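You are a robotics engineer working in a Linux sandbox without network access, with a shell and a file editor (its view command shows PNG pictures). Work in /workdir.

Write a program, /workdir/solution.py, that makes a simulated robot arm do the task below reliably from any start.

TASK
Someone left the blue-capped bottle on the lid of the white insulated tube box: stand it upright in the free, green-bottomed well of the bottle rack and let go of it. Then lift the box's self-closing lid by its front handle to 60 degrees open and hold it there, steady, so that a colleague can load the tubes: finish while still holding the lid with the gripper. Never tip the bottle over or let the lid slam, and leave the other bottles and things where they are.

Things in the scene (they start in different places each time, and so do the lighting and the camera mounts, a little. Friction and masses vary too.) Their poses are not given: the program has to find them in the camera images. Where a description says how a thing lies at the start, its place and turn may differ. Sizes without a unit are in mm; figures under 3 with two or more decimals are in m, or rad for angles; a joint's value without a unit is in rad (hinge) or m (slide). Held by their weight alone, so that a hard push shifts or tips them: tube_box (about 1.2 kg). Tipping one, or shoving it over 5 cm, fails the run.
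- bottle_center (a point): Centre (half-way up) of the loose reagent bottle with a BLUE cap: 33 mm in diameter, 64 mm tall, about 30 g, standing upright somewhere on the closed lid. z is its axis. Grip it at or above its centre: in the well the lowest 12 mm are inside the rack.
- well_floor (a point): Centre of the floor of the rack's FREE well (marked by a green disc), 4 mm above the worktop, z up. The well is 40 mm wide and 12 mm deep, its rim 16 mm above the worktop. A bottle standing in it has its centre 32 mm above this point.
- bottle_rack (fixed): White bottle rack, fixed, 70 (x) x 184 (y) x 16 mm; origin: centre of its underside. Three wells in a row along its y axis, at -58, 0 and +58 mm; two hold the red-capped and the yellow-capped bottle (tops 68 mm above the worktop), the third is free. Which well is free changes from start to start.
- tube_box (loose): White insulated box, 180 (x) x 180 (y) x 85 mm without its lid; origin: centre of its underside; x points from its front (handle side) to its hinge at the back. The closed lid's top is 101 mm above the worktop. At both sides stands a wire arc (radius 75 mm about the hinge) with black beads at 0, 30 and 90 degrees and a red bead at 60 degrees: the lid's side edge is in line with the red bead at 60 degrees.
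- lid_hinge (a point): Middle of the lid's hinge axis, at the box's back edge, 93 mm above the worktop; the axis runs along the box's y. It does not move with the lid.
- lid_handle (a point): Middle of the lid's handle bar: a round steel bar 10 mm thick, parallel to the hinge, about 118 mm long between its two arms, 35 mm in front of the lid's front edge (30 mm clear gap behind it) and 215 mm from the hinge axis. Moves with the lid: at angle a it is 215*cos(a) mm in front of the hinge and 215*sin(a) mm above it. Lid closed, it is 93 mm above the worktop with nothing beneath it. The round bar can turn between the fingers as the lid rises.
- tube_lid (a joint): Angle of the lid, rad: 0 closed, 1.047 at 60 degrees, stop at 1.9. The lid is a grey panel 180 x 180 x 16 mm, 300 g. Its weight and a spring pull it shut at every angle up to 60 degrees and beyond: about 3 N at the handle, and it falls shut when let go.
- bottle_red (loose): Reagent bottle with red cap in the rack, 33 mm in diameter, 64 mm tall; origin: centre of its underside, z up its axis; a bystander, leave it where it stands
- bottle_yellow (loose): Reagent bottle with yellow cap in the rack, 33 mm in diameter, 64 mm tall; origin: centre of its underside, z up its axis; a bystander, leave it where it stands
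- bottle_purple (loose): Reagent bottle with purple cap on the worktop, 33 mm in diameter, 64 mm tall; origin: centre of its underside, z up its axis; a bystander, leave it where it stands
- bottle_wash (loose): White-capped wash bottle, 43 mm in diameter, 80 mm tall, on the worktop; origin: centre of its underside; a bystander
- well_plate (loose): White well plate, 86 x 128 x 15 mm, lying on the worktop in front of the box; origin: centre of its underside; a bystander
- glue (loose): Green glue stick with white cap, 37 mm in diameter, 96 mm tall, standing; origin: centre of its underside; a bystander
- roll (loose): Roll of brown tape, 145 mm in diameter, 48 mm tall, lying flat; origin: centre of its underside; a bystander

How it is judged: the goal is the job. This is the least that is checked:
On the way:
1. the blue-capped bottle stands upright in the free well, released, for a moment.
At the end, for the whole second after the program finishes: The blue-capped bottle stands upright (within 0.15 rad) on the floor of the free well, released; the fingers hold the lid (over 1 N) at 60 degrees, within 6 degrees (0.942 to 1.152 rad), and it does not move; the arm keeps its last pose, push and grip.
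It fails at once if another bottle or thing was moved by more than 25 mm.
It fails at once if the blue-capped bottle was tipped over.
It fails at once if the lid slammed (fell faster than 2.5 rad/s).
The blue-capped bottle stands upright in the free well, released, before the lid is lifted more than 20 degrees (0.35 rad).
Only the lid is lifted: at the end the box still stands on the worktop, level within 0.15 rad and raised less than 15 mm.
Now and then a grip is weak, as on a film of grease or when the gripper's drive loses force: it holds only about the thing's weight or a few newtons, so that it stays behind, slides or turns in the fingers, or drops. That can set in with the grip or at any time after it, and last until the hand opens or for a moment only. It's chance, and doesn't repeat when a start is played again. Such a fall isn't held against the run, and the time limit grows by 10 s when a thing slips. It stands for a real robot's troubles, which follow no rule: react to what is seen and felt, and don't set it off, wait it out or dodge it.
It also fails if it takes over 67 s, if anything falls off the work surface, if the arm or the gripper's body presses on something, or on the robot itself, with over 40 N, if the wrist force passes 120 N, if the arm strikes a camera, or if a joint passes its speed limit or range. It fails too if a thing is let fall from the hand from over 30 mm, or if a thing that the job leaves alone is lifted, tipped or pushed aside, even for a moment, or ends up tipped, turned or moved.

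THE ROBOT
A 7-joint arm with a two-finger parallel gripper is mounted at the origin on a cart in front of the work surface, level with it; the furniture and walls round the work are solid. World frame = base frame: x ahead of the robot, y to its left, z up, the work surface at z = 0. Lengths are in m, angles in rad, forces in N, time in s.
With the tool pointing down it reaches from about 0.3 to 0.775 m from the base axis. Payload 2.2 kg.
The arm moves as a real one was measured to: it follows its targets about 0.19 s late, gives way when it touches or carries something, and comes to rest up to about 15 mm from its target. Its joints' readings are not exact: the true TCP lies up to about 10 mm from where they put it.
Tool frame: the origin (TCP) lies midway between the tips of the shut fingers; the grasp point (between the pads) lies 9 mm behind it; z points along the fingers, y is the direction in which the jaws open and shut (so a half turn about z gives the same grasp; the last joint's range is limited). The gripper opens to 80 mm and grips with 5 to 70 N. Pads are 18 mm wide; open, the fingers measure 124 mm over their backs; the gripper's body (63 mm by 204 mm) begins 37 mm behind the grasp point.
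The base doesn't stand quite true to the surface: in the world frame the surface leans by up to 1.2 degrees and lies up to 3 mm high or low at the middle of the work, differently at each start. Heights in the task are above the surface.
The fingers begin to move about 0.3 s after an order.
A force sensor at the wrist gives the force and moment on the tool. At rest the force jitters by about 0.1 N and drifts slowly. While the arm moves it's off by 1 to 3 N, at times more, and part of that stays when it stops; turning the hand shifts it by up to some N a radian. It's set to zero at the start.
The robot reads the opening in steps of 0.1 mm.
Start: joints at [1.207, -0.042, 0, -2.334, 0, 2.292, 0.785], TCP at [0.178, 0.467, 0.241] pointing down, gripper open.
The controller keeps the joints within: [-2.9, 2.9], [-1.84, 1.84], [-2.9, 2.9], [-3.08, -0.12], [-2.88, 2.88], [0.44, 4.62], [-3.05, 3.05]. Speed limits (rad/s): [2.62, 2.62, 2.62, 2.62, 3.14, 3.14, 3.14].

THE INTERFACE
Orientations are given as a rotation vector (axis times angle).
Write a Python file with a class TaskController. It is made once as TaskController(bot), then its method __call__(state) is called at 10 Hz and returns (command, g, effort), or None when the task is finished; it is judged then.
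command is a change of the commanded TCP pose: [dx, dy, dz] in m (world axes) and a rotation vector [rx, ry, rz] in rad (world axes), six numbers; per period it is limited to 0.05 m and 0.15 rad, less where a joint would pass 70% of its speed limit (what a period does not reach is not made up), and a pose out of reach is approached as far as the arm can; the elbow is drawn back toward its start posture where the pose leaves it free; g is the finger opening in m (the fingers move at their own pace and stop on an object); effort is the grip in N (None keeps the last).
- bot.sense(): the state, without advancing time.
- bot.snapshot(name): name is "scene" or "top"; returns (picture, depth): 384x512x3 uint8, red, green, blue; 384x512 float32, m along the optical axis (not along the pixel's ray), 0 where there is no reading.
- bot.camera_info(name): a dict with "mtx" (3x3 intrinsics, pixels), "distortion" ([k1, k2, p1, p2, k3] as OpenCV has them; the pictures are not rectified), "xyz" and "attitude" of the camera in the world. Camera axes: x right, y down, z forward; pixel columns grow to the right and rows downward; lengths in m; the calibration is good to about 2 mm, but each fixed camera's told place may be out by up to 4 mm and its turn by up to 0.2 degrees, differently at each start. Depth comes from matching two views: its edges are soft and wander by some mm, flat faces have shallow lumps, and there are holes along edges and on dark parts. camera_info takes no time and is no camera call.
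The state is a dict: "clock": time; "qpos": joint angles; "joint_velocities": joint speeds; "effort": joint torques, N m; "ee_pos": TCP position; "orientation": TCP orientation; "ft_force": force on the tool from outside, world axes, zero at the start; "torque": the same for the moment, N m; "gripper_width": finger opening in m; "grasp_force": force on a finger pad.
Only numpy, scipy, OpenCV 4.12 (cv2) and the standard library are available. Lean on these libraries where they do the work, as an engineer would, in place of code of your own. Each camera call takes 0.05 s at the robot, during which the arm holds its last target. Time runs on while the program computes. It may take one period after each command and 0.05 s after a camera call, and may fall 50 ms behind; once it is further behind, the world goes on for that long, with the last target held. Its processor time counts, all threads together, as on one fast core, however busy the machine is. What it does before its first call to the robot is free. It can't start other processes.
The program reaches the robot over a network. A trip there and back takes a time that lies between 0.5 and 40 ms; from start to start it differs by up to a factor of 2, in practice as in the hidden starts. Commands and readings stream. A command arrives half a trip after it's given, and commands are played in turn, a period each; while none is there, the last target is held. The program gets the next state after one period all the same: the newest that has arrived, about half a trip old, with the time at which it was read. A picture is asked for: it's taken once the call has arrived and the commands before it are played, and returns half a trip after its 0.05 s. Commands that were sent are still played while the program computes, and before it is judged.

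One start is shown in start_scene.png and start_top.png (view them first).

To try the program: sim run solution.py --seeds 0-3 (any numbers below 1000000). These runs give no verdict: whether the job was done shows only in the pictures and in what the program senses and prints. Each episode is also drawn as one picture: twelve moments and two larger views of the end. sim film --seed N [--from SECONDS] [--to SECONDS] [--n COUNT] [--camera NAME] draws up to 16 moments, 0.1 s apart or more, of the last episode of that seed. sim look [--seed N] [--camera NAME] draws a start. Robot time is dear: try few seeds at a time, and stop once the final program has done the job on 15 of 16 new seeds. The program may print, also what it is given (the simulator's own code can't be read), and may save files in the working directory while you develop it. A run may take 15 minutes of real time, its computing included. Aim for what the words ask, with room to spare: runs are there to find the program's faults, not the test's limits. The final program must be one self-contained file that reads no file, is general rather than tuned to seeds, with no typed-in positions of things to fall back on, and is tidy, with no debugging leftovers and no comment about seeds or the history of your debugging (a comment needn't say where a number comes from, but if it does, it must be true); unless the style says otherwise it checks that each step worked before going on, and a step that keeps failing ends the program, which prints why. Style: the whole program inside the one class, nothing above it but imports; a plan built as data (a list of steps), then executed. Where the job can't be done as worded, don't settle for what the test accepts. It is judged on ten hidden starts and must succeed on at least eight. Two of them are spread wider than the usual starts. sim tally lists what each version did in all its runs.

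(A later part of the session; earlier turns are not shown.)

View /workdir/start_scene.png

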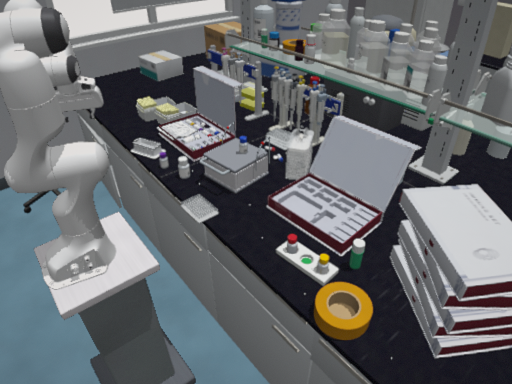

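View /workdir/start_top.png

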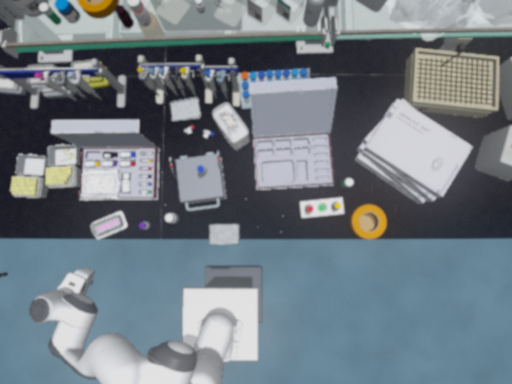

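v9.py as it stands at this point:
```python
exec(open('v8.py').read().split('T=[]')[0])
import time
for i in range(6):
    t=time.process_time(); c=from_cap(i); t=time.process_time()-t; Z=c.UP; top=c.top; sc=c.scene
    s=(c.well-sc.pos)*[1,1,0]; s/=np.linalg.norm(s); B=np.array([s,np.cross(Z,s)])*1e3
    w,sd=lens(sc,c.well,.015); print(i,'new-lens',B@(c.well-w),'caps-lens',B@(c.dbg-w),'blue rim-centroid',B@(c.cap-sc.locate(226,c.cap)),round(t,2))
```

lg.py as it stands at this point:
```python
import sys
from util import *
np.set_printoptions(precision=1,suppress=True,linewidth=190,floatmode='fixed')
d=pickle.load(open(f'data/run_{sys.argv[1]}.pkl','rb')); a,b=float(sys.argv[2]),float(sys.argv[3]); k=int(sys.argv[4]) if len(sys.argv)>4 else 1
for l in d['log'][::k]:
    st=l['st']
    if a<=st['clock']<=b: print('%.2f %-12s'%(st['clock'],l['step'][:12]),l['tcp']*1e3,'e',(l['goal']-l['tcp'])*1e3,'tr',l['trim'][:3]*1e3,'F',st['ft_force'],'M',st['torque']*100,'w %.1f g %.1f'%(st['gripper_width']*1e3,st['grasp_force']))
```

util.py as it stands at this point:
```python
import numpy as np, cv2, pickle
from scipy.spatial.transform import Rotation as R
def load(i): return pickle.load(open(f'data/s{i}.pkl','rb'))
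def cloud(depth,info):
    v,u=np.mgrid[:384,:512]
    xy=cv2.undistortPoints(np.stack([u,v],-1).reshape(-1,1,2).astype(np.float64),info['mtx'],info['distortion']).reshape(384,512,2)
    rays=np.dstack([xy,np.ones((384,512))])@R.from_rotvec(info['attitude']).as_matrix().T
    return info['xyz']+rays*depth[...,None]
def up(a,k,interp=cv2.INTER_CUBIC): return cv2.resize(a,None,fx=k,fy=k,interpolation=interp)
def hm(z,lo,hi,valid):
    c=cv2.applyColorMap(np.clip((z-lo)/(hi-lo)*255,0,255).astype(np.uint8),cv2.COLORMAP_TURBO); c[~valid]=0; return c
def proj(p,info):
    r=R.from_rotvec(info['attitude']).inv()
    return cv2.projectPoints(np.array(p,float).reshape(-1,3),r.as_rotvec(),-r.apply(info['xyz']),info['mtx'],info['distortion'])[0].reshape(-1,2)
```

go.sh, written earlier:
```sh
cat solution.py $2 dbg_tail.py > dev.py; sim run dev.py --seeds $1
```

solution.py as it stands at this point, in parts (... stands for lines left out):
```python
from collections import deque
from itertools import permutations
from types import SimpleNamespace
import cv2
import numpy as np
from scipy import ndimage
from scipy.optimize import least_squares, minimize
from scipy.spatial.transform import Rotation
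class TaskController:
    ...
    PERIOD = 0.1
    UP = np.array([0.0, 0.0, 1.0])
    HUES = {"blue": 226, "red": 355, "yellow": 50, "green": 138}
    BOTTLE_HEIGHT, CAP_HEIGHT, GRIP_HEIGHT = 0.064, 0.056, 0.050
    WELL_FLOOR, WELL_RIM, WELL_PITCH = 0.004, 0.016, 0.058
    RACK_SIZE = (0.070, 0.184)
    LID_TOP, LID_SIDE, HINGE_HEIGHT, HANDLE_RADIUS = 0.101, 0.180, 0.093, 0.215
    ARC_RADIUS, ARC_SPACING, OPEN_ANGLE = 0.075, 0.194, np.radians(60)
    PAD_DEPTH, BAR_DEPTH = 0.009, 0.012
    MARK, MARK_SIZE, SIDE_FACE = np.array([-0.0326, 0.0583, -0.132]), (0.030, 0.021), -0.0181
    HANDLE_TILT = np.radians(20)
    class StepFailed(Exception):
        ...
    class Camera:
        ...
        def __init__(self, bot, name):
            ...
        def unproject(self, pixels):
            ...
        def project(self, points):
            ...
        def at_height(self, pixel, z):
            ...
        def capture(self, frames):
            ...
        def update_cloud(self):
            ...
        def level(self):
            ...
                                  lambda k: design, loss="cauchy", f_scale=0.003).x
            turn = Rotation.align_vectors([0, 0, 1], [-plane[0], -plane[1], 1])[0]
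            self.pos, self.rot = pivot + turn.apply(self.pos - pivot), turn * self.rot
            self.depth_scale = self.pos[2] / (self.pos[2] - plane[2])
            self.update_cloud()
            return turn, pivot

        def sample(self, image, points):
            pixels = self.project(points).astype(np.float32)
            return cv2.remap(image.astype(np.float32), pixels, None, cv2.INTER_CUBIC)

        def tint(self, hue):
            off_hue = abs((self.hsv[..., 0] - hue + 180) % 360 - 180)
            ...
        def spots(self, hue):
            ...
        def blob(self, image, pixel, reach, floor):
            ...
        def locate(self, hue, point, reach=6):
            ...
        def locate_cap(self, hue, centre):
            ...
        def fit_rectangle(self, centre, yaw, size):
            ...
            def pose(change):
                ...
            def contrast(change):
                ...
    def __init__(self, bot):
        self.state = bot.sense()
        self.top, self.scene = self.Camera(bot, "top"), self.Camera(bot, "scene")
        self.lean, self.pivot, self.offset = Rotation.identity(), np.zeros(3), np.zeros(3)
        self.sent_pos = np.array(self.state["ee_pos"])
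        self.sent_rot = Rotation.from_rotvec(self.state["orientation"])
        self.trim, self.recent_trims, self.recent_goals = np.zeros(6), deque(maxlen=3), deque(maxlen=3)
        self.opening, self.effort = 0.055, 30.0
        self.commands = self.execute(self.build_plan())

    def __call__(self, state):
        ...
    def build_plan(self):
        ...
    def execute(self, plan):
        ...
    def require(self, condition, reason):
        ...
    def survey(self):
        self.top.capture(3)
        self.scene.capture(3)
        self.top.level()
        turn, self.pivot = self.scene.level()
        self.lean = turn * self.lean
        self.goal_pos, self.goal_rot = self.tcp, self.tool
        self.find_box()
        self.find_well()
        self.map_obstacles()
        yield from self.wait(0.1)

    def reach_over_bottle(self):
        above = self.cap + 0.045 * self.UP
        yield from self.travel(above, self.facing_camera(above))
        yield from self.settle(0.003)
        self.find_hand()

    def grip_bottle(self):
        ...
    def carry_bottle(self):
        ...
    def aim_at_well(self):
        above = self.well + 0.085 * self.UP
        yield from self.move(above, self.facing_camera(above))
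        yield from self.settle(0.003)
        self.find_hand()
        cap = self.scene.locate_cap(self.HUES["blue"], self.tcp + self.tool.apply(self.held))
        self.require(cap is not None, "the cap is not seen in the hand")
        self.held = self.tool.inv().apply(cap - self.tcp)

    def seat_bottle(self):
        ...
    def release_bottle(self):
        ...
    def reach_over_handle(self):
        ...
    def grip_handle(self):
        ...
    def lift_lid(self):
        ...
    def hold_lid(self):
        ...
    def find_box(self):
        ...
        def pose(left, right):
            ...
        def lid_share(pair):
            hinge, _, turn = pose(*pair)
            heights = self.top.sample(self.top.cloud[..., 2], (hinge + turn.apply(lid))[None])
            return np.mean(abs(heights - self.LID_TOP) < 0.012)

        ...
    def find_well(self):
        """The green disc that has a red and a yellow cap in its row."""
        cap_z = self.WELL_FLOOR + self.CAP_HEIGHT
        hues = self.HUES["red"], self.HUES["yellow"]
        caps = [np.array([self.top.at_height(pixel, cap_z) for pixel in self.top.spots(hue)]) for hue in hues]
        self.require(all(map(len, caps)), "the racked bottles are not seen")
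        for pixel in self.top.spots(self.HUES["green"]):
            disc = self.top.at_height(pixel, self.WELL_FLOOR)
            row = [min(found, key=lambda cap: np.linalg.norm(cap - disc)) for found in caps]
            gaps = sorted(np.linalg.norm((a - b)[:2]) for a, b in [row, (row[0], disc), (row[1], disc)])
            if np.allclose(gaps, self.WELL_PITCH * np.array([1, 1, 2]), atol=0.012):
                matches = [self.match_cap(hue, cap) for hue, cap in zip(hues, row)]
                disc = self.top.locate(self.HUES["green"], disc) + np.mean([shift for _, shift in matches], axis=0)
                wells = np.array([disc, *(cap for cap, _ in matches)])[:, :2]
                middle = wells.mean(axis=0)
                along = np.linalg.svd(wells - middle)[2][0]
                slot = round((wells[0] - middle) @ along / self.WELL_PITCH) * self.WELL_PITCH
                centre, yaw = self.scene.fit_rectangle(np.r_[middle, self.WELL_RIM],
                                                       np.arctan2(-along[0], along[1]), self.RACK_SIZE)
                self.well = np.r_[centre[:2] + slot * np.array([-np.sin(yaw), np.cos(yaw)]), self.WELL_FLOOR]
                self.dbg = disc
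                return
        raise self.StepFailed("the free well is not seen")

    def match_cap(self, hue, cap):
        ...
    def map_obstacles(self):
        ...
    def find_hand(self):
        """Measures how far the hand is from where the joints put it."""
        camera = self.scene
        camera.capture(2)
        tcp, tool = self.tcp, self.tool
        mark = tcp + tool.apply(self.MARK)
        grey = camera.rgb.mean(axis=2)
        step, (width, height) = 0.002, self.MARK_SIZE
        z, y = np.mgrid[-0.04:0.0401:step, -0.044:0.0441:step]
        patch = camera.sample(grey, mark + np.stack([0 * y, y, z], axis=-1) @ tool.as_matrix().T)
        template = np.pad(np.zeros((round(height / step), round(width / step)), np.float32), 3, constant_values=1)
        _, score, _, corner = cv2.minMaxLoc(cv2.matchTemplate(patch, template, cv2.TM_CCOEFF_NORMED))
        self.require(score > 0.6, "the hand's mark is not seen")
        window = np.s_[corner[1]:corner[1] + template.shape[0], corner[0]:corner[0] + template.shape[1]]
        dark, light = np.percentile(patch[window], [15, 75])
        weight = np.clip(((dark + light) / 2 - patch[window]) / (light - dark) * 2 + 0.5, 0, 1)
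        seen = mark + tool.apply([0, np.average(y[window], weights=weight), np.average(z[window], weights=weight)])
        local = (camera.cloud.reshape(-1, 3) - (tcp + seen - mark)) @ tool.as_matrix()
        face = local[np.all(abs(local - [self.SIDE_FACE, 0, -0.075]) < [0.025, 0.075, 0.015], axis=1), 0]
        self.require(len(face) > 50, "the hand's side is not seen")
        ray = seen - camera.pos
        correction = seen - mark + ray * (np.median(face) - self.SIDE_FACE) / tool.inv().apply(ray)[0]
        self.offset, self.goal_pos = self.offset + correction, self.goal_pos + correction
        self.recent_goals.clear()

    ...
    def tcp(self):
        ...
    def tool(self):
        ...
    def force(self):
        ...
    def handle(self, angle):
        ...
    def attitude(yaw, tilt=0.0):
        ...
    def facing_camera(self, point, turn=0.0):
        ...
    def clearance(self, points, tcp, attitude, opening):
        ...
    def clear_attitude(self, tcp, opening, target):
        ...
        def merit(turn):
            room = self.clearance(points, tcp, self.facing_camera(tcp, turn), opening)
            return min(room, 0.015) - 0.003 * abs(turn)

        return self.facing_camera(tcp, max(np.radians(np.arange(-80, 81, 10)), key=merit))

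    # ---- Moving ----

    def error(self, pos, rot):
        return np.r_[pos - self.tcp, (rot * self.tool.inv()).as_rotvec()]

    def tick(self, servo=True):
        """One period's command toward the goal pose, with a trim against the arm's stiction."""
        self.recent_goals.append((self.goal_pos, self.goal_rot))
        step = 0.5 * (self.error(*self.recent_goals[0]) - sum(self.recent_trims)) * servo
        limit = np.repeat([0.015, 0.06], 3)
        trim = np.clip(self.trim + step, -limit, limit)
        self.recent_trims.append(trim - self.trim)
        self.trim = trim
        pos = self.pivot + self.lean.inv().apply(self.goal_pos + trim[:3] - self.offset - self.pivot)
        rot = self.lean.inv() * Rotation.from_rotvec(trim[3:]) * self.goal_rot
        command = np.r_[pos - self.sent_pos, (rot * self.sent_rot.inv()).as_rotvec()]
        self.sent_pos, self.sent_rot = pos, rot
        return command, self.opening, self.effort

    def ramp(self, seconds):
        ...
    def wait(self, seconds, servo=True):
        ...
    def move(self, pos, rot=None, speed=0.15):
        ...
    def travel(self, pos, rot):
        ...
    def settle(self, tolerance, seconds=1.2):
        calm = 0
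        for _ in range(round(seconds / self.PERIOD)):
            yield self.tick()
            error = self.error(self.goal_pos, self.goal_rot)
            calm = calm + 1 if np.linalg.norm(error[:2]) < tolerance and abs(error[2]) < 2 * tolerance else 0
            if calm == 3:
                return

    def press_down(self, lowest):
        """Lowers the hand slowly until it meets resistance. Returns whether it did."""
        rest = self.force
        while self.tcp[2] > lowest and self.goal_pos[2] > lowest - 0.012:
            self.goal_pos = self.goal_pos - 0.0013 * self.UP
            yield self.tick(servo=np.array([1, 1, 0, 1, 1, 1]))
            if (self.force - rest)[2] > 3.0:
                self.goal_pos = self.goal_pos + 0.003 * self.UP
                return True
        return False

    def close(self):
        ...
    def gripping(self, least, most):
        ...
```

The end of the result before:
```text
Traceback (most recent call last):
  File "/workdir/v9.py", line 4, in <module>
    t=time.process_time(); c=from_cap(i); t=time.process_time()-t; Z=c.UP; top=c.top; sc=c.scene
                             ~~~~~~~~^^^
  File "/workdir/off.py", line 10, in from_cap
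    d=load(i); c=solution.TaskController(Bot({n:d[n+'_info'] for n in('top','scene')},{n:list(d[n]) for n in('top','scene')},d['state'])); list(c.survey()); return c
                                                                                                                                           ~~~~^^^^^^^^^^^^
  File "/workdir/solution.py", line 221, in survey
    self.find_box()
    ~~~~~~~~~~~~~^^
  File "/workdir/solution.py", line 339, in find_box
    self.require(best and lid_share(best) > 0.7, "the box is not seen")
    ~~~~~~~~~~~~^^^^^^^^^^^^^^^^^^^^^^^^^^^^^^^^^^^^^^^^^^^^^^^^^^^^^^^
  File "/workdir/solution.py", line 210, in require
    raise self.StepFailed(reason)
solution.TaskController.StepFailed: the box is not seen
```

```bash
cd /workdir; python3 - <<'E'
s=open('solution.py').read()
s=s.replace("def sample(self, image, points):","def sample(self, image, points, method=cv2.INTER_CUBIC):").replace("pixels, None, cv2.INTER_CUBIC)","pixels, None, method)")
s=s.replace("(hinge + turn.apply(lid))[None])","(hinge + turn.apply(lid))[None], cv2.INTER_NEAREST)")
open('solution.py','w').write(s)
E
python3 v9.py 2>&1 | grep -v Warn
```

```text
0 new-lens [-0.1  0.3] caps-lens [0.9 0.4] blue rim-centroid [-1.8  0. ] 0.92
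1 new-lens [0.3 0.1] caps-lens [-0.9 -1.4] blue rim-centroid [-0.8  0.5] 1.18
2 new-lens [-0.  -0.1] caps-lens [ 1.3 -0.1] blue rim-centroid [ 0.5 -0.1] 0.94
3 new-lens [0.2 0.1] caps-lens [ 0.4 -1.4] blue rim-centroid [1.2 0.8] 0.93
4 new-lens [0.8 0.4] caps-lens [ 0.2 -0.5] blue rim-centroid [-2.1 -0.7] 0.92
5 new-lens [ 0.3 -0.3] caps-lens [ 0.8 -1.7] blue rim-centroid [-0.2  0.3] 0.99
```

```bash
cd /workdir; python3 - <<'E'
s=open('solution.py').read()
s=s.replace("                self.dbg = disc\n","")
s=s.replace('''        self.recent_goals.append((self.goal_pos, self.goal_rot))
        step = 0.5 * (self.error(*self.recent_goals[0]) - sum(self.recent_trims)) * servo
''','''        self.recent_goals.append(self.goal_pos)
        step = 0.5 * (self.error() - sum(self.recent_trims)) * servo
        heading = self.goal_pos - self.recent_goals[0]
        if heading.any():
            step[:3] -= heading * (heading @ step[:3]) / (heading @ heading)
''')
s=s.replace("deque(maxlen=3), deque(maxlen=3)","deque(maxlen=3), deque(maxlen=5)")
s=s.replace('''    def error(self, pos, rot):
        return np.r_[pos - self.tcp, (rot * self.tool.inv()).as_rotvec()]''','''    def error(self):
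        return np.r_[self.goal_pos - self.tcp, (self.goal_rot * self.tool.inv()).as_rotvec()]''')
s=s.replace("self.error(self.goal_pos, self.goal_rot)","self.error()")
s=s.replace("yield self.tick(servo=np.array([1, 1, 0, 1, 1, 1]))","yield self.tick()")
s=s.replace('''        camera.capture(2)
        tcp''','''        camera.capture(2)
        self.state = camera.bot.sense()
        tcp''')
s=s.replace("        yield from self.settle(0.003)\n        self.find_hand()","        yield from self.rest()\n        self.find_hand()")
s=s.replace('''    def press_down(''','''    def rest(self):
        for _ in range(10):
            before = self.tcp
            yield self.tick(servo=False)
            if np.linalg.norm(self.tcp - before) < 0.0004:
                return

    def press_down(''')
s=s.replace("sum(self.recent_trims)","sum(self.recent_trims, np.zeros(6))")
s=s.replace('''        self.top.capture(3)
        self.scene.capture(3)''','''        self.top.capture(3)
        self.scene.capture(3)''')
open('solution.py','w').write(s)
E
sh go.sh 0 | grep -v -e Warn -e 'ret' 
```

```text
seed 0: ran (34.18 s, 0.09 s of it while the program computed)
  peaks (forces smoothed over 0.04 s; joint_speed as a share of its limit): {'wrist_N': 5.63, 'joint_speed': 0.52}
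  printed:
       key 413698 cap [0.578  0.0526 0.157 ] hinge [0.7053 0.0667 0.093 ] yaw -6.5 well [ 0.4722 -0.2033  0.004 ]
      0.6 s  survey: done
       offset [ 2.7  8.3 -0.4]
      4.5 s  reach over bottle: done
       held [  0.1  -0.  -14.3] w 28.9
      7.8 s  grip bottle: done
     11.6 s  carry bottle: done
       offset [ 2.5  7.5 -2.3]
       held [  2.8  -1.5 -14.3] w 28.9
     12.3 s  aim at well: done
       held [  2.8  -1.5 -14.3] w 28.9
       cap-seat [ 0.4 -0.4 -0.8] F [0.  0.  3.1]
     15.6 s  seat bottle: done
     17.5 s  release bottle: done
       offset [1.8 7.8 0.3]
     21.4 s  reach over handle: done
     26.7 s  grip handle: done
     31.2 s  lift lid: done
     32.7 s  hold lid: done
       lid angle by depth 57.2 (53 px)
       cap-well scene [1.8 0.1 0. ] top [ -6.3 -57.1   0. ]
seed 0 drawn, picture: /workdir/pics/film_11_0.png
1 run
```

View /workdir/pics/film_11_0.png

```bash
cd /workdir; python3 lg.py 413698 22 33; python3 -c "
from util import *
d=pickle.load(open('data/run_413698.pkl','rb'))
for l in d['log'][190::8]: print(round(l['st']['clock'],1),l['st']['qpos'].round(2))"
```

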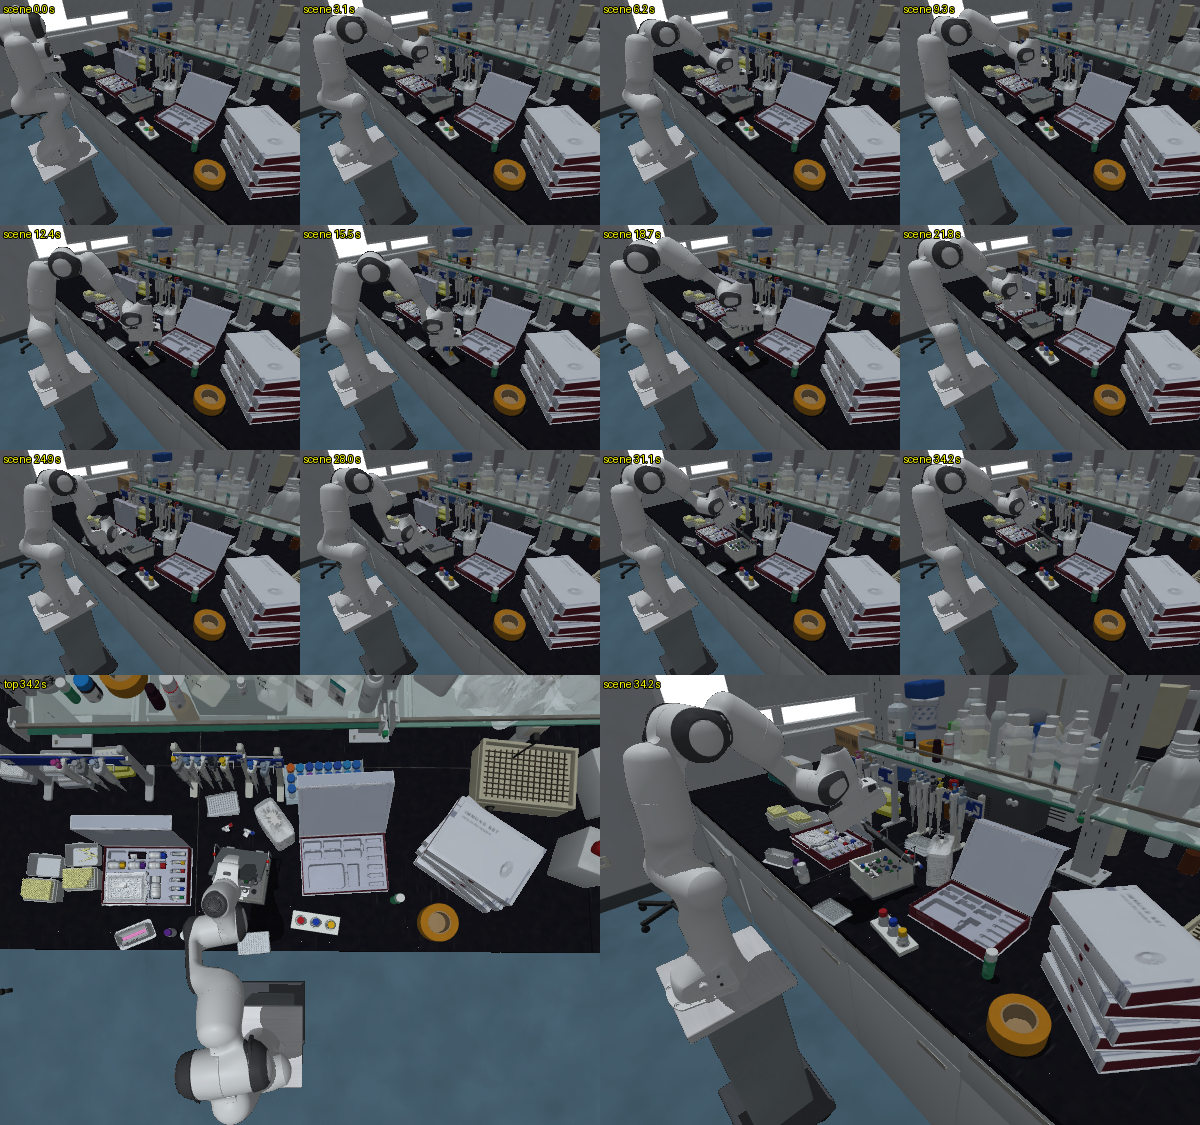

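```text
22.03 grip handle  [488.4  92.6 152.1] e [ -5.9  -0.5 -30.3] tr [-6.1  1.9  0.6] F [-0.8  1.0  1.2] M [ 6.3 25.4  0.1] w 26.0 g 0.0
22.13 grip handle  [486.0  91.1 141.5] e [ -3.8   0.9 -22.2] tr [-6.1  1.9  0.6] F [-0.1 -0.1  0.1] M [ 4.2 35.0  2.6] w 26.0 g 0.0
22.23 grip handle  [482.9  89.6 132.4] e [ -0.8   2.5 -13.1] tr [-6.1  1.9  0.6] F [-1.5 -0.4  0.9] M [ 4.2 44.3  3.8] w 26.0 g 0.0
22.33 grip handle  [479.6  88.8 125.3] e [ 2.6  3.3 -6.0] tr [-6.1  1.9  0.6] F [ 0.2  1.0 -0.1] M [ 5.3 52.1  2.5] w 26.0 g 0.0
22.43 grip handle  [477.6  88.6 121.1] e [ 4.5  3.5 -1.8] tr [-3.8  3.7  0.3] F [-0.9  0.7 -0.5] M [ 3.3 55.4  1.0] w 26.0 g 0.0
22.53 grip handle  [477.2  89.2 120.1] e [ 5.0  2.9 -0.8] tr [-2.4  4.2  0.0] F [-0.5  0.2 -0.3] M [ 2.7 54.7 -0.3] w 26.0 g 0.0
22.63 grip handle  [477.5  90.9 120.9] e [ 4.7  1.2 -1.6] tr [-1.9  3.7 -0.5] F [-1.4 -0.3  0.0] M [ 6.1 53.0  1.7] w 26.0 g 0.0
22.73 grip handle  [478.2  92.2 121.9] e [ 4.0 -0.1 -2.5] tr [-2.0  2.7 -1.2] F [-1.0  0.3  0.5] M [ 5.7 52.5  1.1] w 26.0 g 0.0
22.83 grip handle  [478.6  92.4 122.1] e [ 3.6 -0.4 -2.8] tr [-1.1  3.0 -1.8] F [-0.2  0.5 -0.1] M [ 4.7 53.1  0.9] w 26.0 g 0.0
22.93 grip handle  [478.5  92.0 121.6] e [ 3.7  0.1 -2.3] tr [ 0.1  3.7 -2.0] F [-0.9  0.9  0.1] M [ 3.9 55.5  1.7] w 26.0 g 0.0
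23.03 grip handle  [478.4  91.5 121.0] e [ 3.8  0.6 -1.7] tr [ 1.0  4.0 -2.1] F [-0.9  0.2  0.1] M [ 2.8 55.7 -0.0] w 26.0 g 0.0
23.13 grip handle  [478.9  91.4 120.7] e [ 3.3  0.6 -1.4] tr [ 1.1  3.7 -2.3] F [-0.5  0.2  0.2] M [ 2.3 54.8  0.9] w 26.0 g 0.0
23.23 grip handle  [479.6  91.8 120.4] e [ 2.6  0.3 -1.1] tr [ 1.3  3.5 -2.6] F [-0.9  0.4  0.1] M [ 4.2 54.4  2.1] w 26.0 g 0.0
23.33 grip handle  [480.2  92.0 120.0] e [ 2.0  0.1 -0.7] tr [ 1.7  3.6 -2.7] F [-0.7  0.5  0.0] M [ 3.5 55.2 -0.4] w 26.0 g 0.0
23.43 grip handle  [480.6  92.0 119.7] e [ 1.6  0.0 -0.4] tr [ 2.1  3.8 -2.6] F [-0.7  0.4  0.1] M [ 3.7 55.5  0.5] w 26.0 g 0.0
23.53 grip handle  [480.9  91.9 119.5] e [ 1.7  0.1 -1.2] tr [ 2.3  3.8 -2.5] F [-0.7  0.6 -0.3] M [ 4.0 56.6  1.5] w 26.0 g 0.0
23.63 grip handle  [481.3  92.0 119.5] e [ 2.3 -0.1 -4.1] tr [ 2.2  3.7 -2.6] F [-0.5  0.2 -0.2] M [ 2.4 55.5  1.0] w 26.0 g 0.0
23.73 grip handle  [481.6  92.2 119.3] e [ 3.5 -0.5 -8.1] tr [ 2.2  3.6 -2.5] F [-0.8  0.0  0.2] M [ 2.9 56.9  0.9] w 26.0 g 0.0
23.83 grip handle  [481.9  92.3 118.6] e [  5.0  -0.8 -12.5] tr [ 2.4  3.6 -2.5] F [-0.2  0.2  0.2] M [ 3.4 55.8  1.8] w 26.0 g 0.0
23.93 grip handle  [482.6  92.1 116.7] e [  6.4  -0.8 -16.2] tr [ 2.6  3.6 -2.4] F [-0.2 -0.0 -0.2] M [ 3.7 55.3  2.1] w 26.0 g 0.0
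24.03 grip handle  [483.6  91.7 113.6] e [  7.3  -0.7 -18.6] tr [ 2.7  3.7 -2.4] F [-1.4  0.4 -0.3] M [ 2.9 55.3 -0.2] w 26.0 g 0.0
24.13 grip handle  [485.2  91.3 109.2] e [  7.7  -0.5 -19.4] tr [ 2.7  3.8 -2.4] F [-0.6  0.5  0.3] M [ 2.2 55.9  0.1] w 26.0 g 0.0
24.23 grip handle  [487.0  90.9 103.9] e [  7.3  -0.2 -18.3] tr [ 2.9  4.0 -2.3] F [0.4 0.6 0.2] M [ 3.6 54.4  0.7] w 26.0 g 0.0
24.33 grip handle  [489.0  90.7  98.3] e [  6.4  -0.1 -15.6] tr [ 3.1  4.1 -2.3] F [-1.1 -0.3  0.8] M [ 1.4 55.7 -0.2] w 26.0 g 0.0
24.43 grip handle  [490.9  90.6  93.0] e [  4.9  -0.0 -11.3] tr [ 3.2  4.1 -2.2] F [-1.1 -0.4  0.5] M [ 3.0 54.6  1.5] w 26.0 g 0.0
24.53 grip handle  [492.8  90.7  88.3] e [ 3.0 -0.2 -6.6] tr [ 3.2  4.1 -2.2] F [-0.9 -0.5  0.6] M [ 2.8 55.5  0.6] w 26.0 g 0.0
24.63 grip handle  [494.3  91.2  84.7] e [ 1.5 -0.7 -3.0] tr [ 3.2  4.1 -2.2] F [-0.5  0.6 -0.3] M [ 4.3 54.4  0.7] w 26.0 g 0.0
24.73 grip handle  [495.3  92.0  82.6] e [ 0.5 -1.4 -0.8] tr [ 3.2  3.4 -2.2] F [-1.5  0.0 -0.1] M [ 2.9 55.7  0.2] w 26.0 g 0.0
24.83 grip handle  [495.9  92.7  81.7] e [-0.2 -2.2  0.0] tr [ 3.2  2.7 -2.2] F [-0.6  0.6 -0.3] M [ 4.6 56.1  0.5] w 26.0 g 0.0
24.93 grip handle  [496.6  92.9  81.8] e [-0.8 -2.3 -0.1] tr [ 2.8  2.2 -2.2] F [-0.9  0.6 -0.1] M [ 5.4 56.2  1.1] w 26.0 g 0.0
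25.03 grip handle  [497.5  92.4  82.2] e [-1.7 -1.9 -0.5] tr [ 2.2  2.2 -2.5] F [-0.4  0.2 -0.6] M [ 3.8 56.3  1.9] w 26.0 g 0.0
25.13 grip handle  [498.4  91.7  82.5] e [-2.6 -1.2 -0.8] tr [ 1.4  2.2 -2.7] F [-0.7  0.1 -0.1] M [ 3.2 55.4  1.0] w 26.0 g 0.0
25.23 grip handle  [499.1  91.3  82.5] e [-3.3 -0.7 -0.8] tr [ 0.6  2.1 -2.9] F [-0.4 -0.3 -0.0] M [ 4.1 55.0  0.8] w 26.0 g 0.0
25.33 grip handle  [499.6  91.2  82.4] e [-3.8 -0.7 -0.7] tr [-0.2  1.8 -2.9] F [-1.0  0.2 -0.2] M [ 4.4 56.0  1.1] w 26.0 g 0.0
25.43 grip handle  [499.7  91.4  82.1] e [-4.0 -0.8 -0.4] tr [-1.0  1.6 -2.8] F [-0.6  0.4 -0.1] M [ 3.8 54.9  0.6] w 26.0 g 0.0
25.53 grip handle  [499.3  91.4  81.7] e [-3.6 -0.9  0.0] tr [-1.6  1.5 -2.8] F [-0.6  0.1 -0.1] M [ 4.7 55.2  0.6] w 26.0 g 0.0
25.63 grip handle  [498.7  91.3  81.4] e [-2.9 -0.8  0.4] tr [-1.9  1.4 -2.6] F [-0.7  0.0  0.0] M [ 4.6 56.9  1.1] w 26.0 g 0.0
25.73 grip handle  [498.0  91.1  81.0] e [-2.2 -0.6  0.7] tr [-2.2  1.3 -2.4] F [-1.1  0.4  0.4] M [ 3.2 56.0  1.2] w 26.0 g 0.0
25.83 grip handle  [497.5  91.0  80.7] e [-1.7 -0.4  1.0] tr [-2.4  1.2 -2.1] F [-0.5  0.1  0.4] M [ 3.3 54.3 -0.1] w 26.0 g 0.0
25.93 grip handle  [497.2  90.8  80.6] e [-1.4 -0.3  1.1] tr [-2.4  1.2 -2.1] F [-0.5  0.1  0.2] M [ 2.6 55.1  0.7] w 26.0 g 0.0
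26.03 grip handle  [497.0  90.8  80.6] e [-1.2 -0.2  1.2] tr [-2.4  1.2 -2.1] F [-0.5  0.1  0.4] M [ 3.6 54.8  0.9] w 26.0 g 0.0
26.13 grip handle  [496.9  90.8  80.5] e [-1.1 -0.3  1.2] tr [-2.4  1.2 -2.1] F [-0.5  0.2  0.0] M [ 3.4 54.7 -0.2] w 26.0 g 0.0
26.23 grip handle  [496.8  90.9  80.5] e [-1.1 -0.3  1.2] tr [-2.4  1.2 -2.1] F [-0.5  0.1  0.2] M [ 3.0 55.6  1.6] w 26.0 g 0.0
26.33 grip handle  [496.8  90.9  80.5] e [-1.1 -0.4  1.3] tr [-2.4  1.2 -2.1] F [-0.4  0.1  0.2] M [ 2.4 54.7  0.6] w 21.3 g 0.0
26.43 grip handle  [496.9  90.9  80.5] e [-1.1 -0.4  1.3] tr [-2.4  1.2 -2.1] F [ 4.3 -1.3 -1.8] M [-23.1 -39.7   0.1] w 11.9 g 3.5
26.53 grip handle  [497.3  91.0  80.8] e [-1.6 -0.5  0.9] tr [-2.4  1.2 -2.1] F [-0.4  0.2  0.3] M [-1.9 50.7 11.8] w 9.1 g 30.0
26.63 grip handle  [497.4  91.0  80.8] e [-1.6 -0.5  0.9] tr [-2.4  1.2 -2.1] F [-0.7  0.3  0.5] M [-2.7 53.7 10.3] w 9.1 g 29.9
26.73 lift lid     [497.4  91.0  80.8] e [ 0.0 -0.0  0.3] tr [-2.4  1.2 -2.1] F [-0.8  0.1  0.7] M [-1.5 54.6  9.8] w 9.1 g 29.9
26.83 lift lid     [497.4  91.0  80.8] e [-0.0 -0.0  1.3] tr [-2.4  1.2 -2.1] F [-0.9  0.2  0.8] M [-0.4 55.8  9.4] w 9.1 g 29.9
26.93 lift lid     [497.4  91.0  80.8] e [-0.0 -0.0  2.9] tr [-2.4  1.2 -2.1] F [-1.5  0.5  0.7] M [ 3.2 69.6 11.1] w 9.1 g 29.9
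27.03 lift lid     [497.5  91.1  80.8] e [-0.0 -0.0  5.0] tr [-2.4  1.2 -2.1] F [-1.8  0.2  1.1] M [ 3.9 73.0 10.9] w 9.1 g 29.9
27.13 lift lid     [497.5  91.1  80.8] e [ 0.0 -0.1  7.7] tr [-2.4  1.2 -2.1] F [-2.2  0.3  0.9] M [ 3.1 80.0 10.9] w 9.1 g 29.9
27.23 lift lid     [497.5  91.1  80.8] e [ 0.0 -0.1 10.9] tr [-2.4  1.2 -2.1] F [-2.7  0.3  0.8] M [ 1.5 87.9  9.0] w 9.1 g 29.9
27.33 lift lid     [497.6  91.1  80.9] e [ 0.1 -0.1 14.5] tr [-2.4  1.2 -2.1] F [-2.7  0.3  0.1] M [-1.8 95.6  7.9] w 9.1 g 29.9
27.43 lift lid     [497.6  91.1  81.3] e [ 0.4 -0.2 18.3] tr [-2.4  1.2 -2.1] F [-1.9  0.1 -1.7] M [ 1.5 95.5  8.3] w 9.1 g 29.9
27.53 lift lid     [497.7  91.2  81.8] e [ 0.8 -0.3 22.3] tr [-2.4  1.2 -2.1] F [-1.6  0.3 -2.8] M [  2.5 100.7   7.6] w 9.1 g 29.9
27.63 lift lid     [498.0  91.5  83.2] e [ 1.1 -0.7 25.9] tr [-2.4  1.2 -2.1] F [-2.6  0.6 -2.7] M [  6.3 114.3   6.6] w 9.1 g 29.9
27.73 lift lid     [498.4  91.7  85.9] e [ 1.5 -1.0 28.6] tr [-2.4  1.2 -2.1] F [-2.5  0.3 -3.6] M [  6.9 120.9   6.4] w 9.1 g 29.9
27.83 lift lid     [498.6  91.7  89.4] e [ 2.2 -1.1 30.7] tr [-2.4  1.2 -2.1] F [-2.8  1.0 -3.7] M [ 10.9 131.7   5.9] w 9.1 g 29.9
27.93 lift lid     [499.0  91.7  93.7] e [ 3.0 -1.2 32.3] tr [-2.4  1.2 -2.1] F [-3.0 -0.4 -4.4] M [ 13.7 139.1   6.9] w 9.1 g 29.9
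28.03 lift lid     [499.7  91.7  98.7] e [ 3.8 -1.3 33.4] tr [-2.4  1.2 -2.1] F [-1.7  0.9 -3.4] M [ 13.4 136.0   8.0] w 9.1 g 30.0
28.13 lift lid     [500.4  91.6 104.3] e [ 4.6 -1.5 34.2] tr [-2.4  1.2 -2.1] F [-2.0  1.4 -4.0] M [ 16.6 137.8  10.5] w 9.1 g 30.0
28.23 lift lid     [501.2  91.5 110.2] e [ 5.8 -1.6 34.8] tr [-2.4  1.2 -2.1] F [-2.7  0.9 -4.6] M [ 17.6 134.3  10.7] w 9.1 g 30.0
28.33 lift lid     [502.1  91.4 116.4] e [ 7.1 -1.7 35.2] tr [-2.4  1.2 -2.1] F [-0.7  1.4 -4.1] M [ 13.6 108.0  10.5] w 9.1 g 30.0
28.43 lift lid     [503.2  91.2 122.9] e [ 8.4 -1.8 35.4] tr [-2.4  1.2 -2.1] F [-2.8 -0.2 -3.4] M [  9.7 122.7   9.0] w 9.1 g 30.0
28.53 lift lid     [504.4  91.2 129.4] e [ 9.9 -2.2 35.6] tr [-2.4  1.2 -2.1] F [-1.3 -0.5 -4.3] M [  1.6 105.6   5.6] w 9.1 g 30.0
28.63 lift lid     [506.0  91.0 135.8] e [11.4 -2.3 35.9] tr [-2.4  1.2 -2.1] F [-1.2  0.6 -4.6] M [ 10.8 116.7   7.3] w 9.1 g 30.0
28.73 lift lid     [507.7  90.7 142.4] e [12.9 -2.3 36.0] tr [-2.4  1.2 -2.1] F [-2.1  1.0 -4.4] M [ 16.4 125.8   8.9] w 9.1 g 30.0
28.83 lift lid     [509.7  90.4 148.9] e [14.4 -2.4 36.1] tr [-2.4  1.2 -2.1] F [-2.3 -0.5 -4.7] M [ 16.7 137.5  10.0] w 9.1 g 30.0
28.93 lift lid     [512.0  90.1 155.5] e [15.8 -2.5 36.0] tr [-2.4  1.2 -2.1] F [-1.7  1.1 -3.8] M [ 12.0 132.0   9.2] w 9.1 g 30.0
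29.03 lift lid     [514.8  89.7 162.2] e [17.0 -2.6 35.7] tr [-2.4  1.2 -2.1] F [-2.5  1.4 -3.8] M [ 14.4 138.9   8.3] w 9.1 g 30.0
29.13 lift lid     [518.1  89.3 168.9] e [17.9 -2.6 35.0] tr [-2.4  1.2 -2.1] F [-1.1  0.7 -3.9] M [ 15.0 142.0   8.4] w 9.1 g 30.0
29.23 lift lid     [521.8  88.8 175.5] e [18.7 -2.6 34.3] tr [-2.4  1.2 -2.1] F [-2.5 -0.9 -4.9] M [ 12.3 139.3   7.3] w 9.1 g 30.0
29.33 lift lid     [525.7  88.2 181.9] e [19.2 -2.6 33.6] tr [-2.4  1.2 -2.1] F [-1.9  0.9 -3.0] M [ 12.5 139.3   7.3] w 9.1 g 30.0
29.43 lift lid     [529.8  87.6 188.1] e [19.6 -2.5 32.9] tr [-2.4  1.2 -2.1] F [-2.8  0.2 -3.0] M [  8.6 141.3   4.3] w 9.1 g 30.0
29.53 lift lid     [534.1  87.0 194.0] e [20.0 -2.5 32.1] tr [-2.4  1.2 -2.1] F [-2.8  2.2 -5.3] M [  9.1 139.3   5.0] w 9.1 g 30.0
29.63 lift lid     [538.6  86.4 199.7] e [20.4 -2.4 31.1] tr [-2.4  1.2 -2.1] F [-2.8  1.0 -5.7] M [ 11.2 139.0   6.0] w 9.1 g 30.0
29.73 lift lid     [543.1  85.8 205.1] e [20.7 -2.3 30.2] tr [-2.4  1.2 -2.1] F [-2.8  0.9 -4.7] M [ 12.1 141.9   4.2] w 9.1 g 30.0
29.83 lift lid     [547.7  85.1 210.2] e [20.9 -2.2 29.1] tr [-2.4  1.2 -2.1] F [-1.7  1.3 -4.7] M [ 10.7 141.0   3.7] w 9.1 g 30.0
29.93 lift lid     [552.1  84.5 215.3] e [21.3 -2.1 27.6] tr [-2.4  1.2 -2.1] F [-1.5  1.2 -5.0] M [  7.0 127.8   3.3] w 9.1 g 30.0
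30.03 lift lid     [556.3  83.8 220.4] e [21.7 -2.0 25.9] tr [-2.4  1.2 -2.1] F [-2.0 -0.2 -4.8] M [  8.0 136.8   3.9] w 9.1 g 30.0
30.13 lift lid     [560.3  83.2 225.3] e [22.2 -1.9 23.8] tr [-2.4  1.2 -2.1] F [-1.3  0.8 -5.4] M [ 15.5 119.0   5.9] w 9.1 g 30.0
30.23 lift lid     [564.3  82.6 230.0] e [22.6 -1.8 21.7] tr [-2.4  1.2 -2.1] F [-1.5  0.4 -5.6] M [  6.4 130.7   4.2] w 9.1 g 30.0
30.33 lift lid     [568.0  82.1 234.1] e [22.8 -1.6 20.0] tr [-2.4  1.2 -2.1] F [-2.4  0.3 -4.3] M [  5.0 140.1   2.1] w 9.1 g 30.0
30.43 lift lid     [571.6  81.5 237.7] e [22.9 -1.5 18.3] tr [-2.4  1.2 -2.1] F [-2.1 -0.8 -5.0] M [  5.7 140.9   4.2] w 9.1 g 30.0
30.53 lift lid     [575.2  80.9 240.6] e [22.5 -1.3 17.1] tr [-2.4  1.2 -2.1] F [-2.4 -0.1 -3.9] M [  5.5 141.8   4.3] w 9.1 g 30.0
30.63 lift lid     [579.0  80.3 242.8] e [21.7 -1.1 16.2] tr [-2.4  1.2 -2.1] F [-3.0  0.0 -5.5] M [  8.3 148.6   3.6] w 9.1 g 30.0
30.73 lift lid     [582.7  79.9 244.6] e [20.4 -0.8 15.6] tr [-2.4  1.2 -2.1] F [-3.0  1.0 -4.4] M [  6.3 142.4   3.5] w 9.1 g 30.0
30.83 lift lid     [586.0  79.4 245.8] e [19.2 -0.6 15.0] tr [-2.4  1.2 -2.1] F [-1.6  0.8 -5.0] M [  7.0 146.1   2.6] w 9.1 g 30.0
30.93 lift lid     [589.1  79.0 246.7] e [17.7 -0.4 14.6] tr [-2.4  1.2 -2.1] F [-2.4  0.1 -4.2] M [  5.3 139.2   3.3] w 9.1 g 30.0
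31.03 lift lid     [592.0  78.7 247.6] e [16.0 -0.3 13.6] tr [-2.4  1.2 -2.1] F [-2.3  0.2 -5.3] M [  7.5 142.3   2.0] w 9.1 g 30.0
31.13 lift lid     [594.2  78.5 248.1] e [14.3 -0.1 12.8] tr [-2.4  1.2 -2.1] F [-2.1 -0.0 -4.9] M [  6.1 143.8   1.9] w 9.1 g 30.0
31.23 hold lid     [595.9  78.3 248.2] e [12.6  0.1 12.7] tr [-2.4  1.2 -2.1] F [-1.6  0.9 -5.1] M [  5.5 142.1   2.0] w 9.1 g 30.0
31.33 hold lid     [597.2  78.2 248.2] e [11.3  0.2 12.7] tr [-2.4  1.2 -2.1] F [-2.0  0.4 -4.6] M [  5.8 142.1   2.0] w 9.1 g 30.0
31.43 hold lid     [598.0  78.2 248.0] e [10.5  0.2 12.9] tr [-2.4  1.2 -2.1] F [-2.1  0.0 -4.7] M [  5.6 141.0   1.5] w 9.1 g 30.0
31.53 hold lid     [598.4  78.2 247.9] e [10.1  0.2 13.0] tr [-2.4  1.2 -2.1] F [-1.9  0.4 -4.7] M [  4.6 141.2   1.6] w 9.1 g 30.0
31.63 hold lid     [598.5  78.2 247.9] e [10.0  0.2 13.1] tr [-2.4  1.2 -2.1] F [-2.2  0.4 -4.8] M [  3.1 142.2   1.3] w 9.1 g 30.0
31.73 hold lid     [598.5  78.2 247.9] e [ 9.9  0.2 13.1] tr [-2.4  1.2 -2.1] F [-2.1  0.4 -4.6] M [  2.8 142.8   1.2] w 9.1 g 30.0
31.83 hold lid     [598.6  78.2 247.8] e [ 9.9  0.2 13.1] tr [-2.4  1.2 -2.1] F [-2.2  0.4 -4.8] M [  4.0 142.4   0.6] w 9.1 g 30.0
31.93 hold lid     [598.6  78.2 247.8] e [ 9.9  0.2 13.1] tr [-2.4  1.2 -2.1] F [-2.3  0.3 -4.8] M [  2.2 141.8   2.2] w 9.1 g 30.0
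32.03 hold lid     [598.6  78.2 247.8] e [ 9.9  0.2 13.1] tr [-2.4  1.2 -2.1] F [-2.1  0.3 -4.7] M [  1.4 141.7   0.5] w 9.1 g 30.0
32.13 hold lid     [598.6  78.2 247.8] e [ 9.9  0.2 13.1] tr [-2.4  1.2 -2.1] F [-2.2  0.3 -4.7] M [  0.6 140.4   1.3] w 9.1 g 30.0
32.23 hold lid     [598.6  78.2 247.8] e [ 9.9  0.2 13.1] tr [-2.4  1.2 -2.1] F [-2.1  0.3 -4.7] M [ -0.9 140.2   1.5] w 9.1 g 30.0
32.33 hold lid     [598.6  78.3 247.8] e [ 9.9  0.1 13.1] tr [-2.4  1.2 -2.1] F [-2.2  0.2 -4.7] M [ -0.0 140.2   0.2] w 9.1 g 30.0
32.43 hold lid     [598.6  78.3 247.8] e [ 9.9  0.1 13.1] tr [-2.4  1.2 -2.1] F [-2.1  0.2 -4.8] M [  0.7 140.2   1.5] w 9.1 g 30.0
32.53 hold lid     [598.7  78.3 247.8] e [ 9.8  0.1 13.1] tr [-2.4  1.2 -2.1] F [-2.1  0.2 -4.8] M [ -1.3 140.3   1.3] w 9.1 g 30.0
32.63 hold lid     [598.7  78.3 247.8] e [ 9.8  0.1 13.1] tr [-2.4  1.2 -2.1] F [-2.0  0.0 -4.8] M [ -2.1 139.8   2.1] w 9.1 g 30.0
32.73 hold lid     [598.7  78.3 247.8] e [ 9.8  0.1 13.1] tr [-2.4  1.2 -2.1] F [-2.2  0.1 -4.7] M [ -2.0 140.6   1.3] w 9.1 g 30.0
19.8 [-0.23 -0.01  0.18 -2.41  0.03  2.38 -0.29]
20.6 [-0.07 -0.02  0.23 -2.4   0.03  2.38 -0.13]
21.5 [-0.01  0.04  0.17 -2.4   0.03  2.42 -0.13]
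22.3 [ 0.07  0.1   0.02 -2.62 -0.56  3.01  0.02]
23.1 [ 0.17  0.12 -0.09 -2.63 -0.71  3.08  0.1 ]
23.9 [ 0.22  0.15 -0.15 -2.62 -0.7   3.1   0.1 ]
24.7 [ 0.37  0.28 -0.29 -2.56 -0.66  3.18  0.1 ]
25.5 [ 0.42  0.3  -0.33 -2.56 -0.55  3.2   0.01]
26.3 [ 0.45  0.3  -0.34 -2.58 -0.44  3.21 -0.08]
27.1 [ 0.47  0.3  -0.34 -2.58 -0.35  3.21 -0.17]
27.9 [ 0.49  0.26 -0.35 -2.59 -0.29  3.18 -0.22]
28.7 [ 0.5   0.12 -0.36 -2.58 -0.29  3.03 -0.25]
29.5 [ 0.41  0.04 -0.28 -2.49 -0.22  2.87 -0.33]
30.3 [ 0.34  0.04 -0.21 -2.37 -0.15  2.75 -0.41]
31.1 [ 0.28  0.08 -0.16 -2.27 -0.12  2.69 -0.45]
31.9 [ 0.25  0.09 -0.13 -2.25 -0.12  2.69 -0.45]
32.7 [ 0.22  0.09 -0.1  -2.25 -0.12  2.69 -0.45]
```

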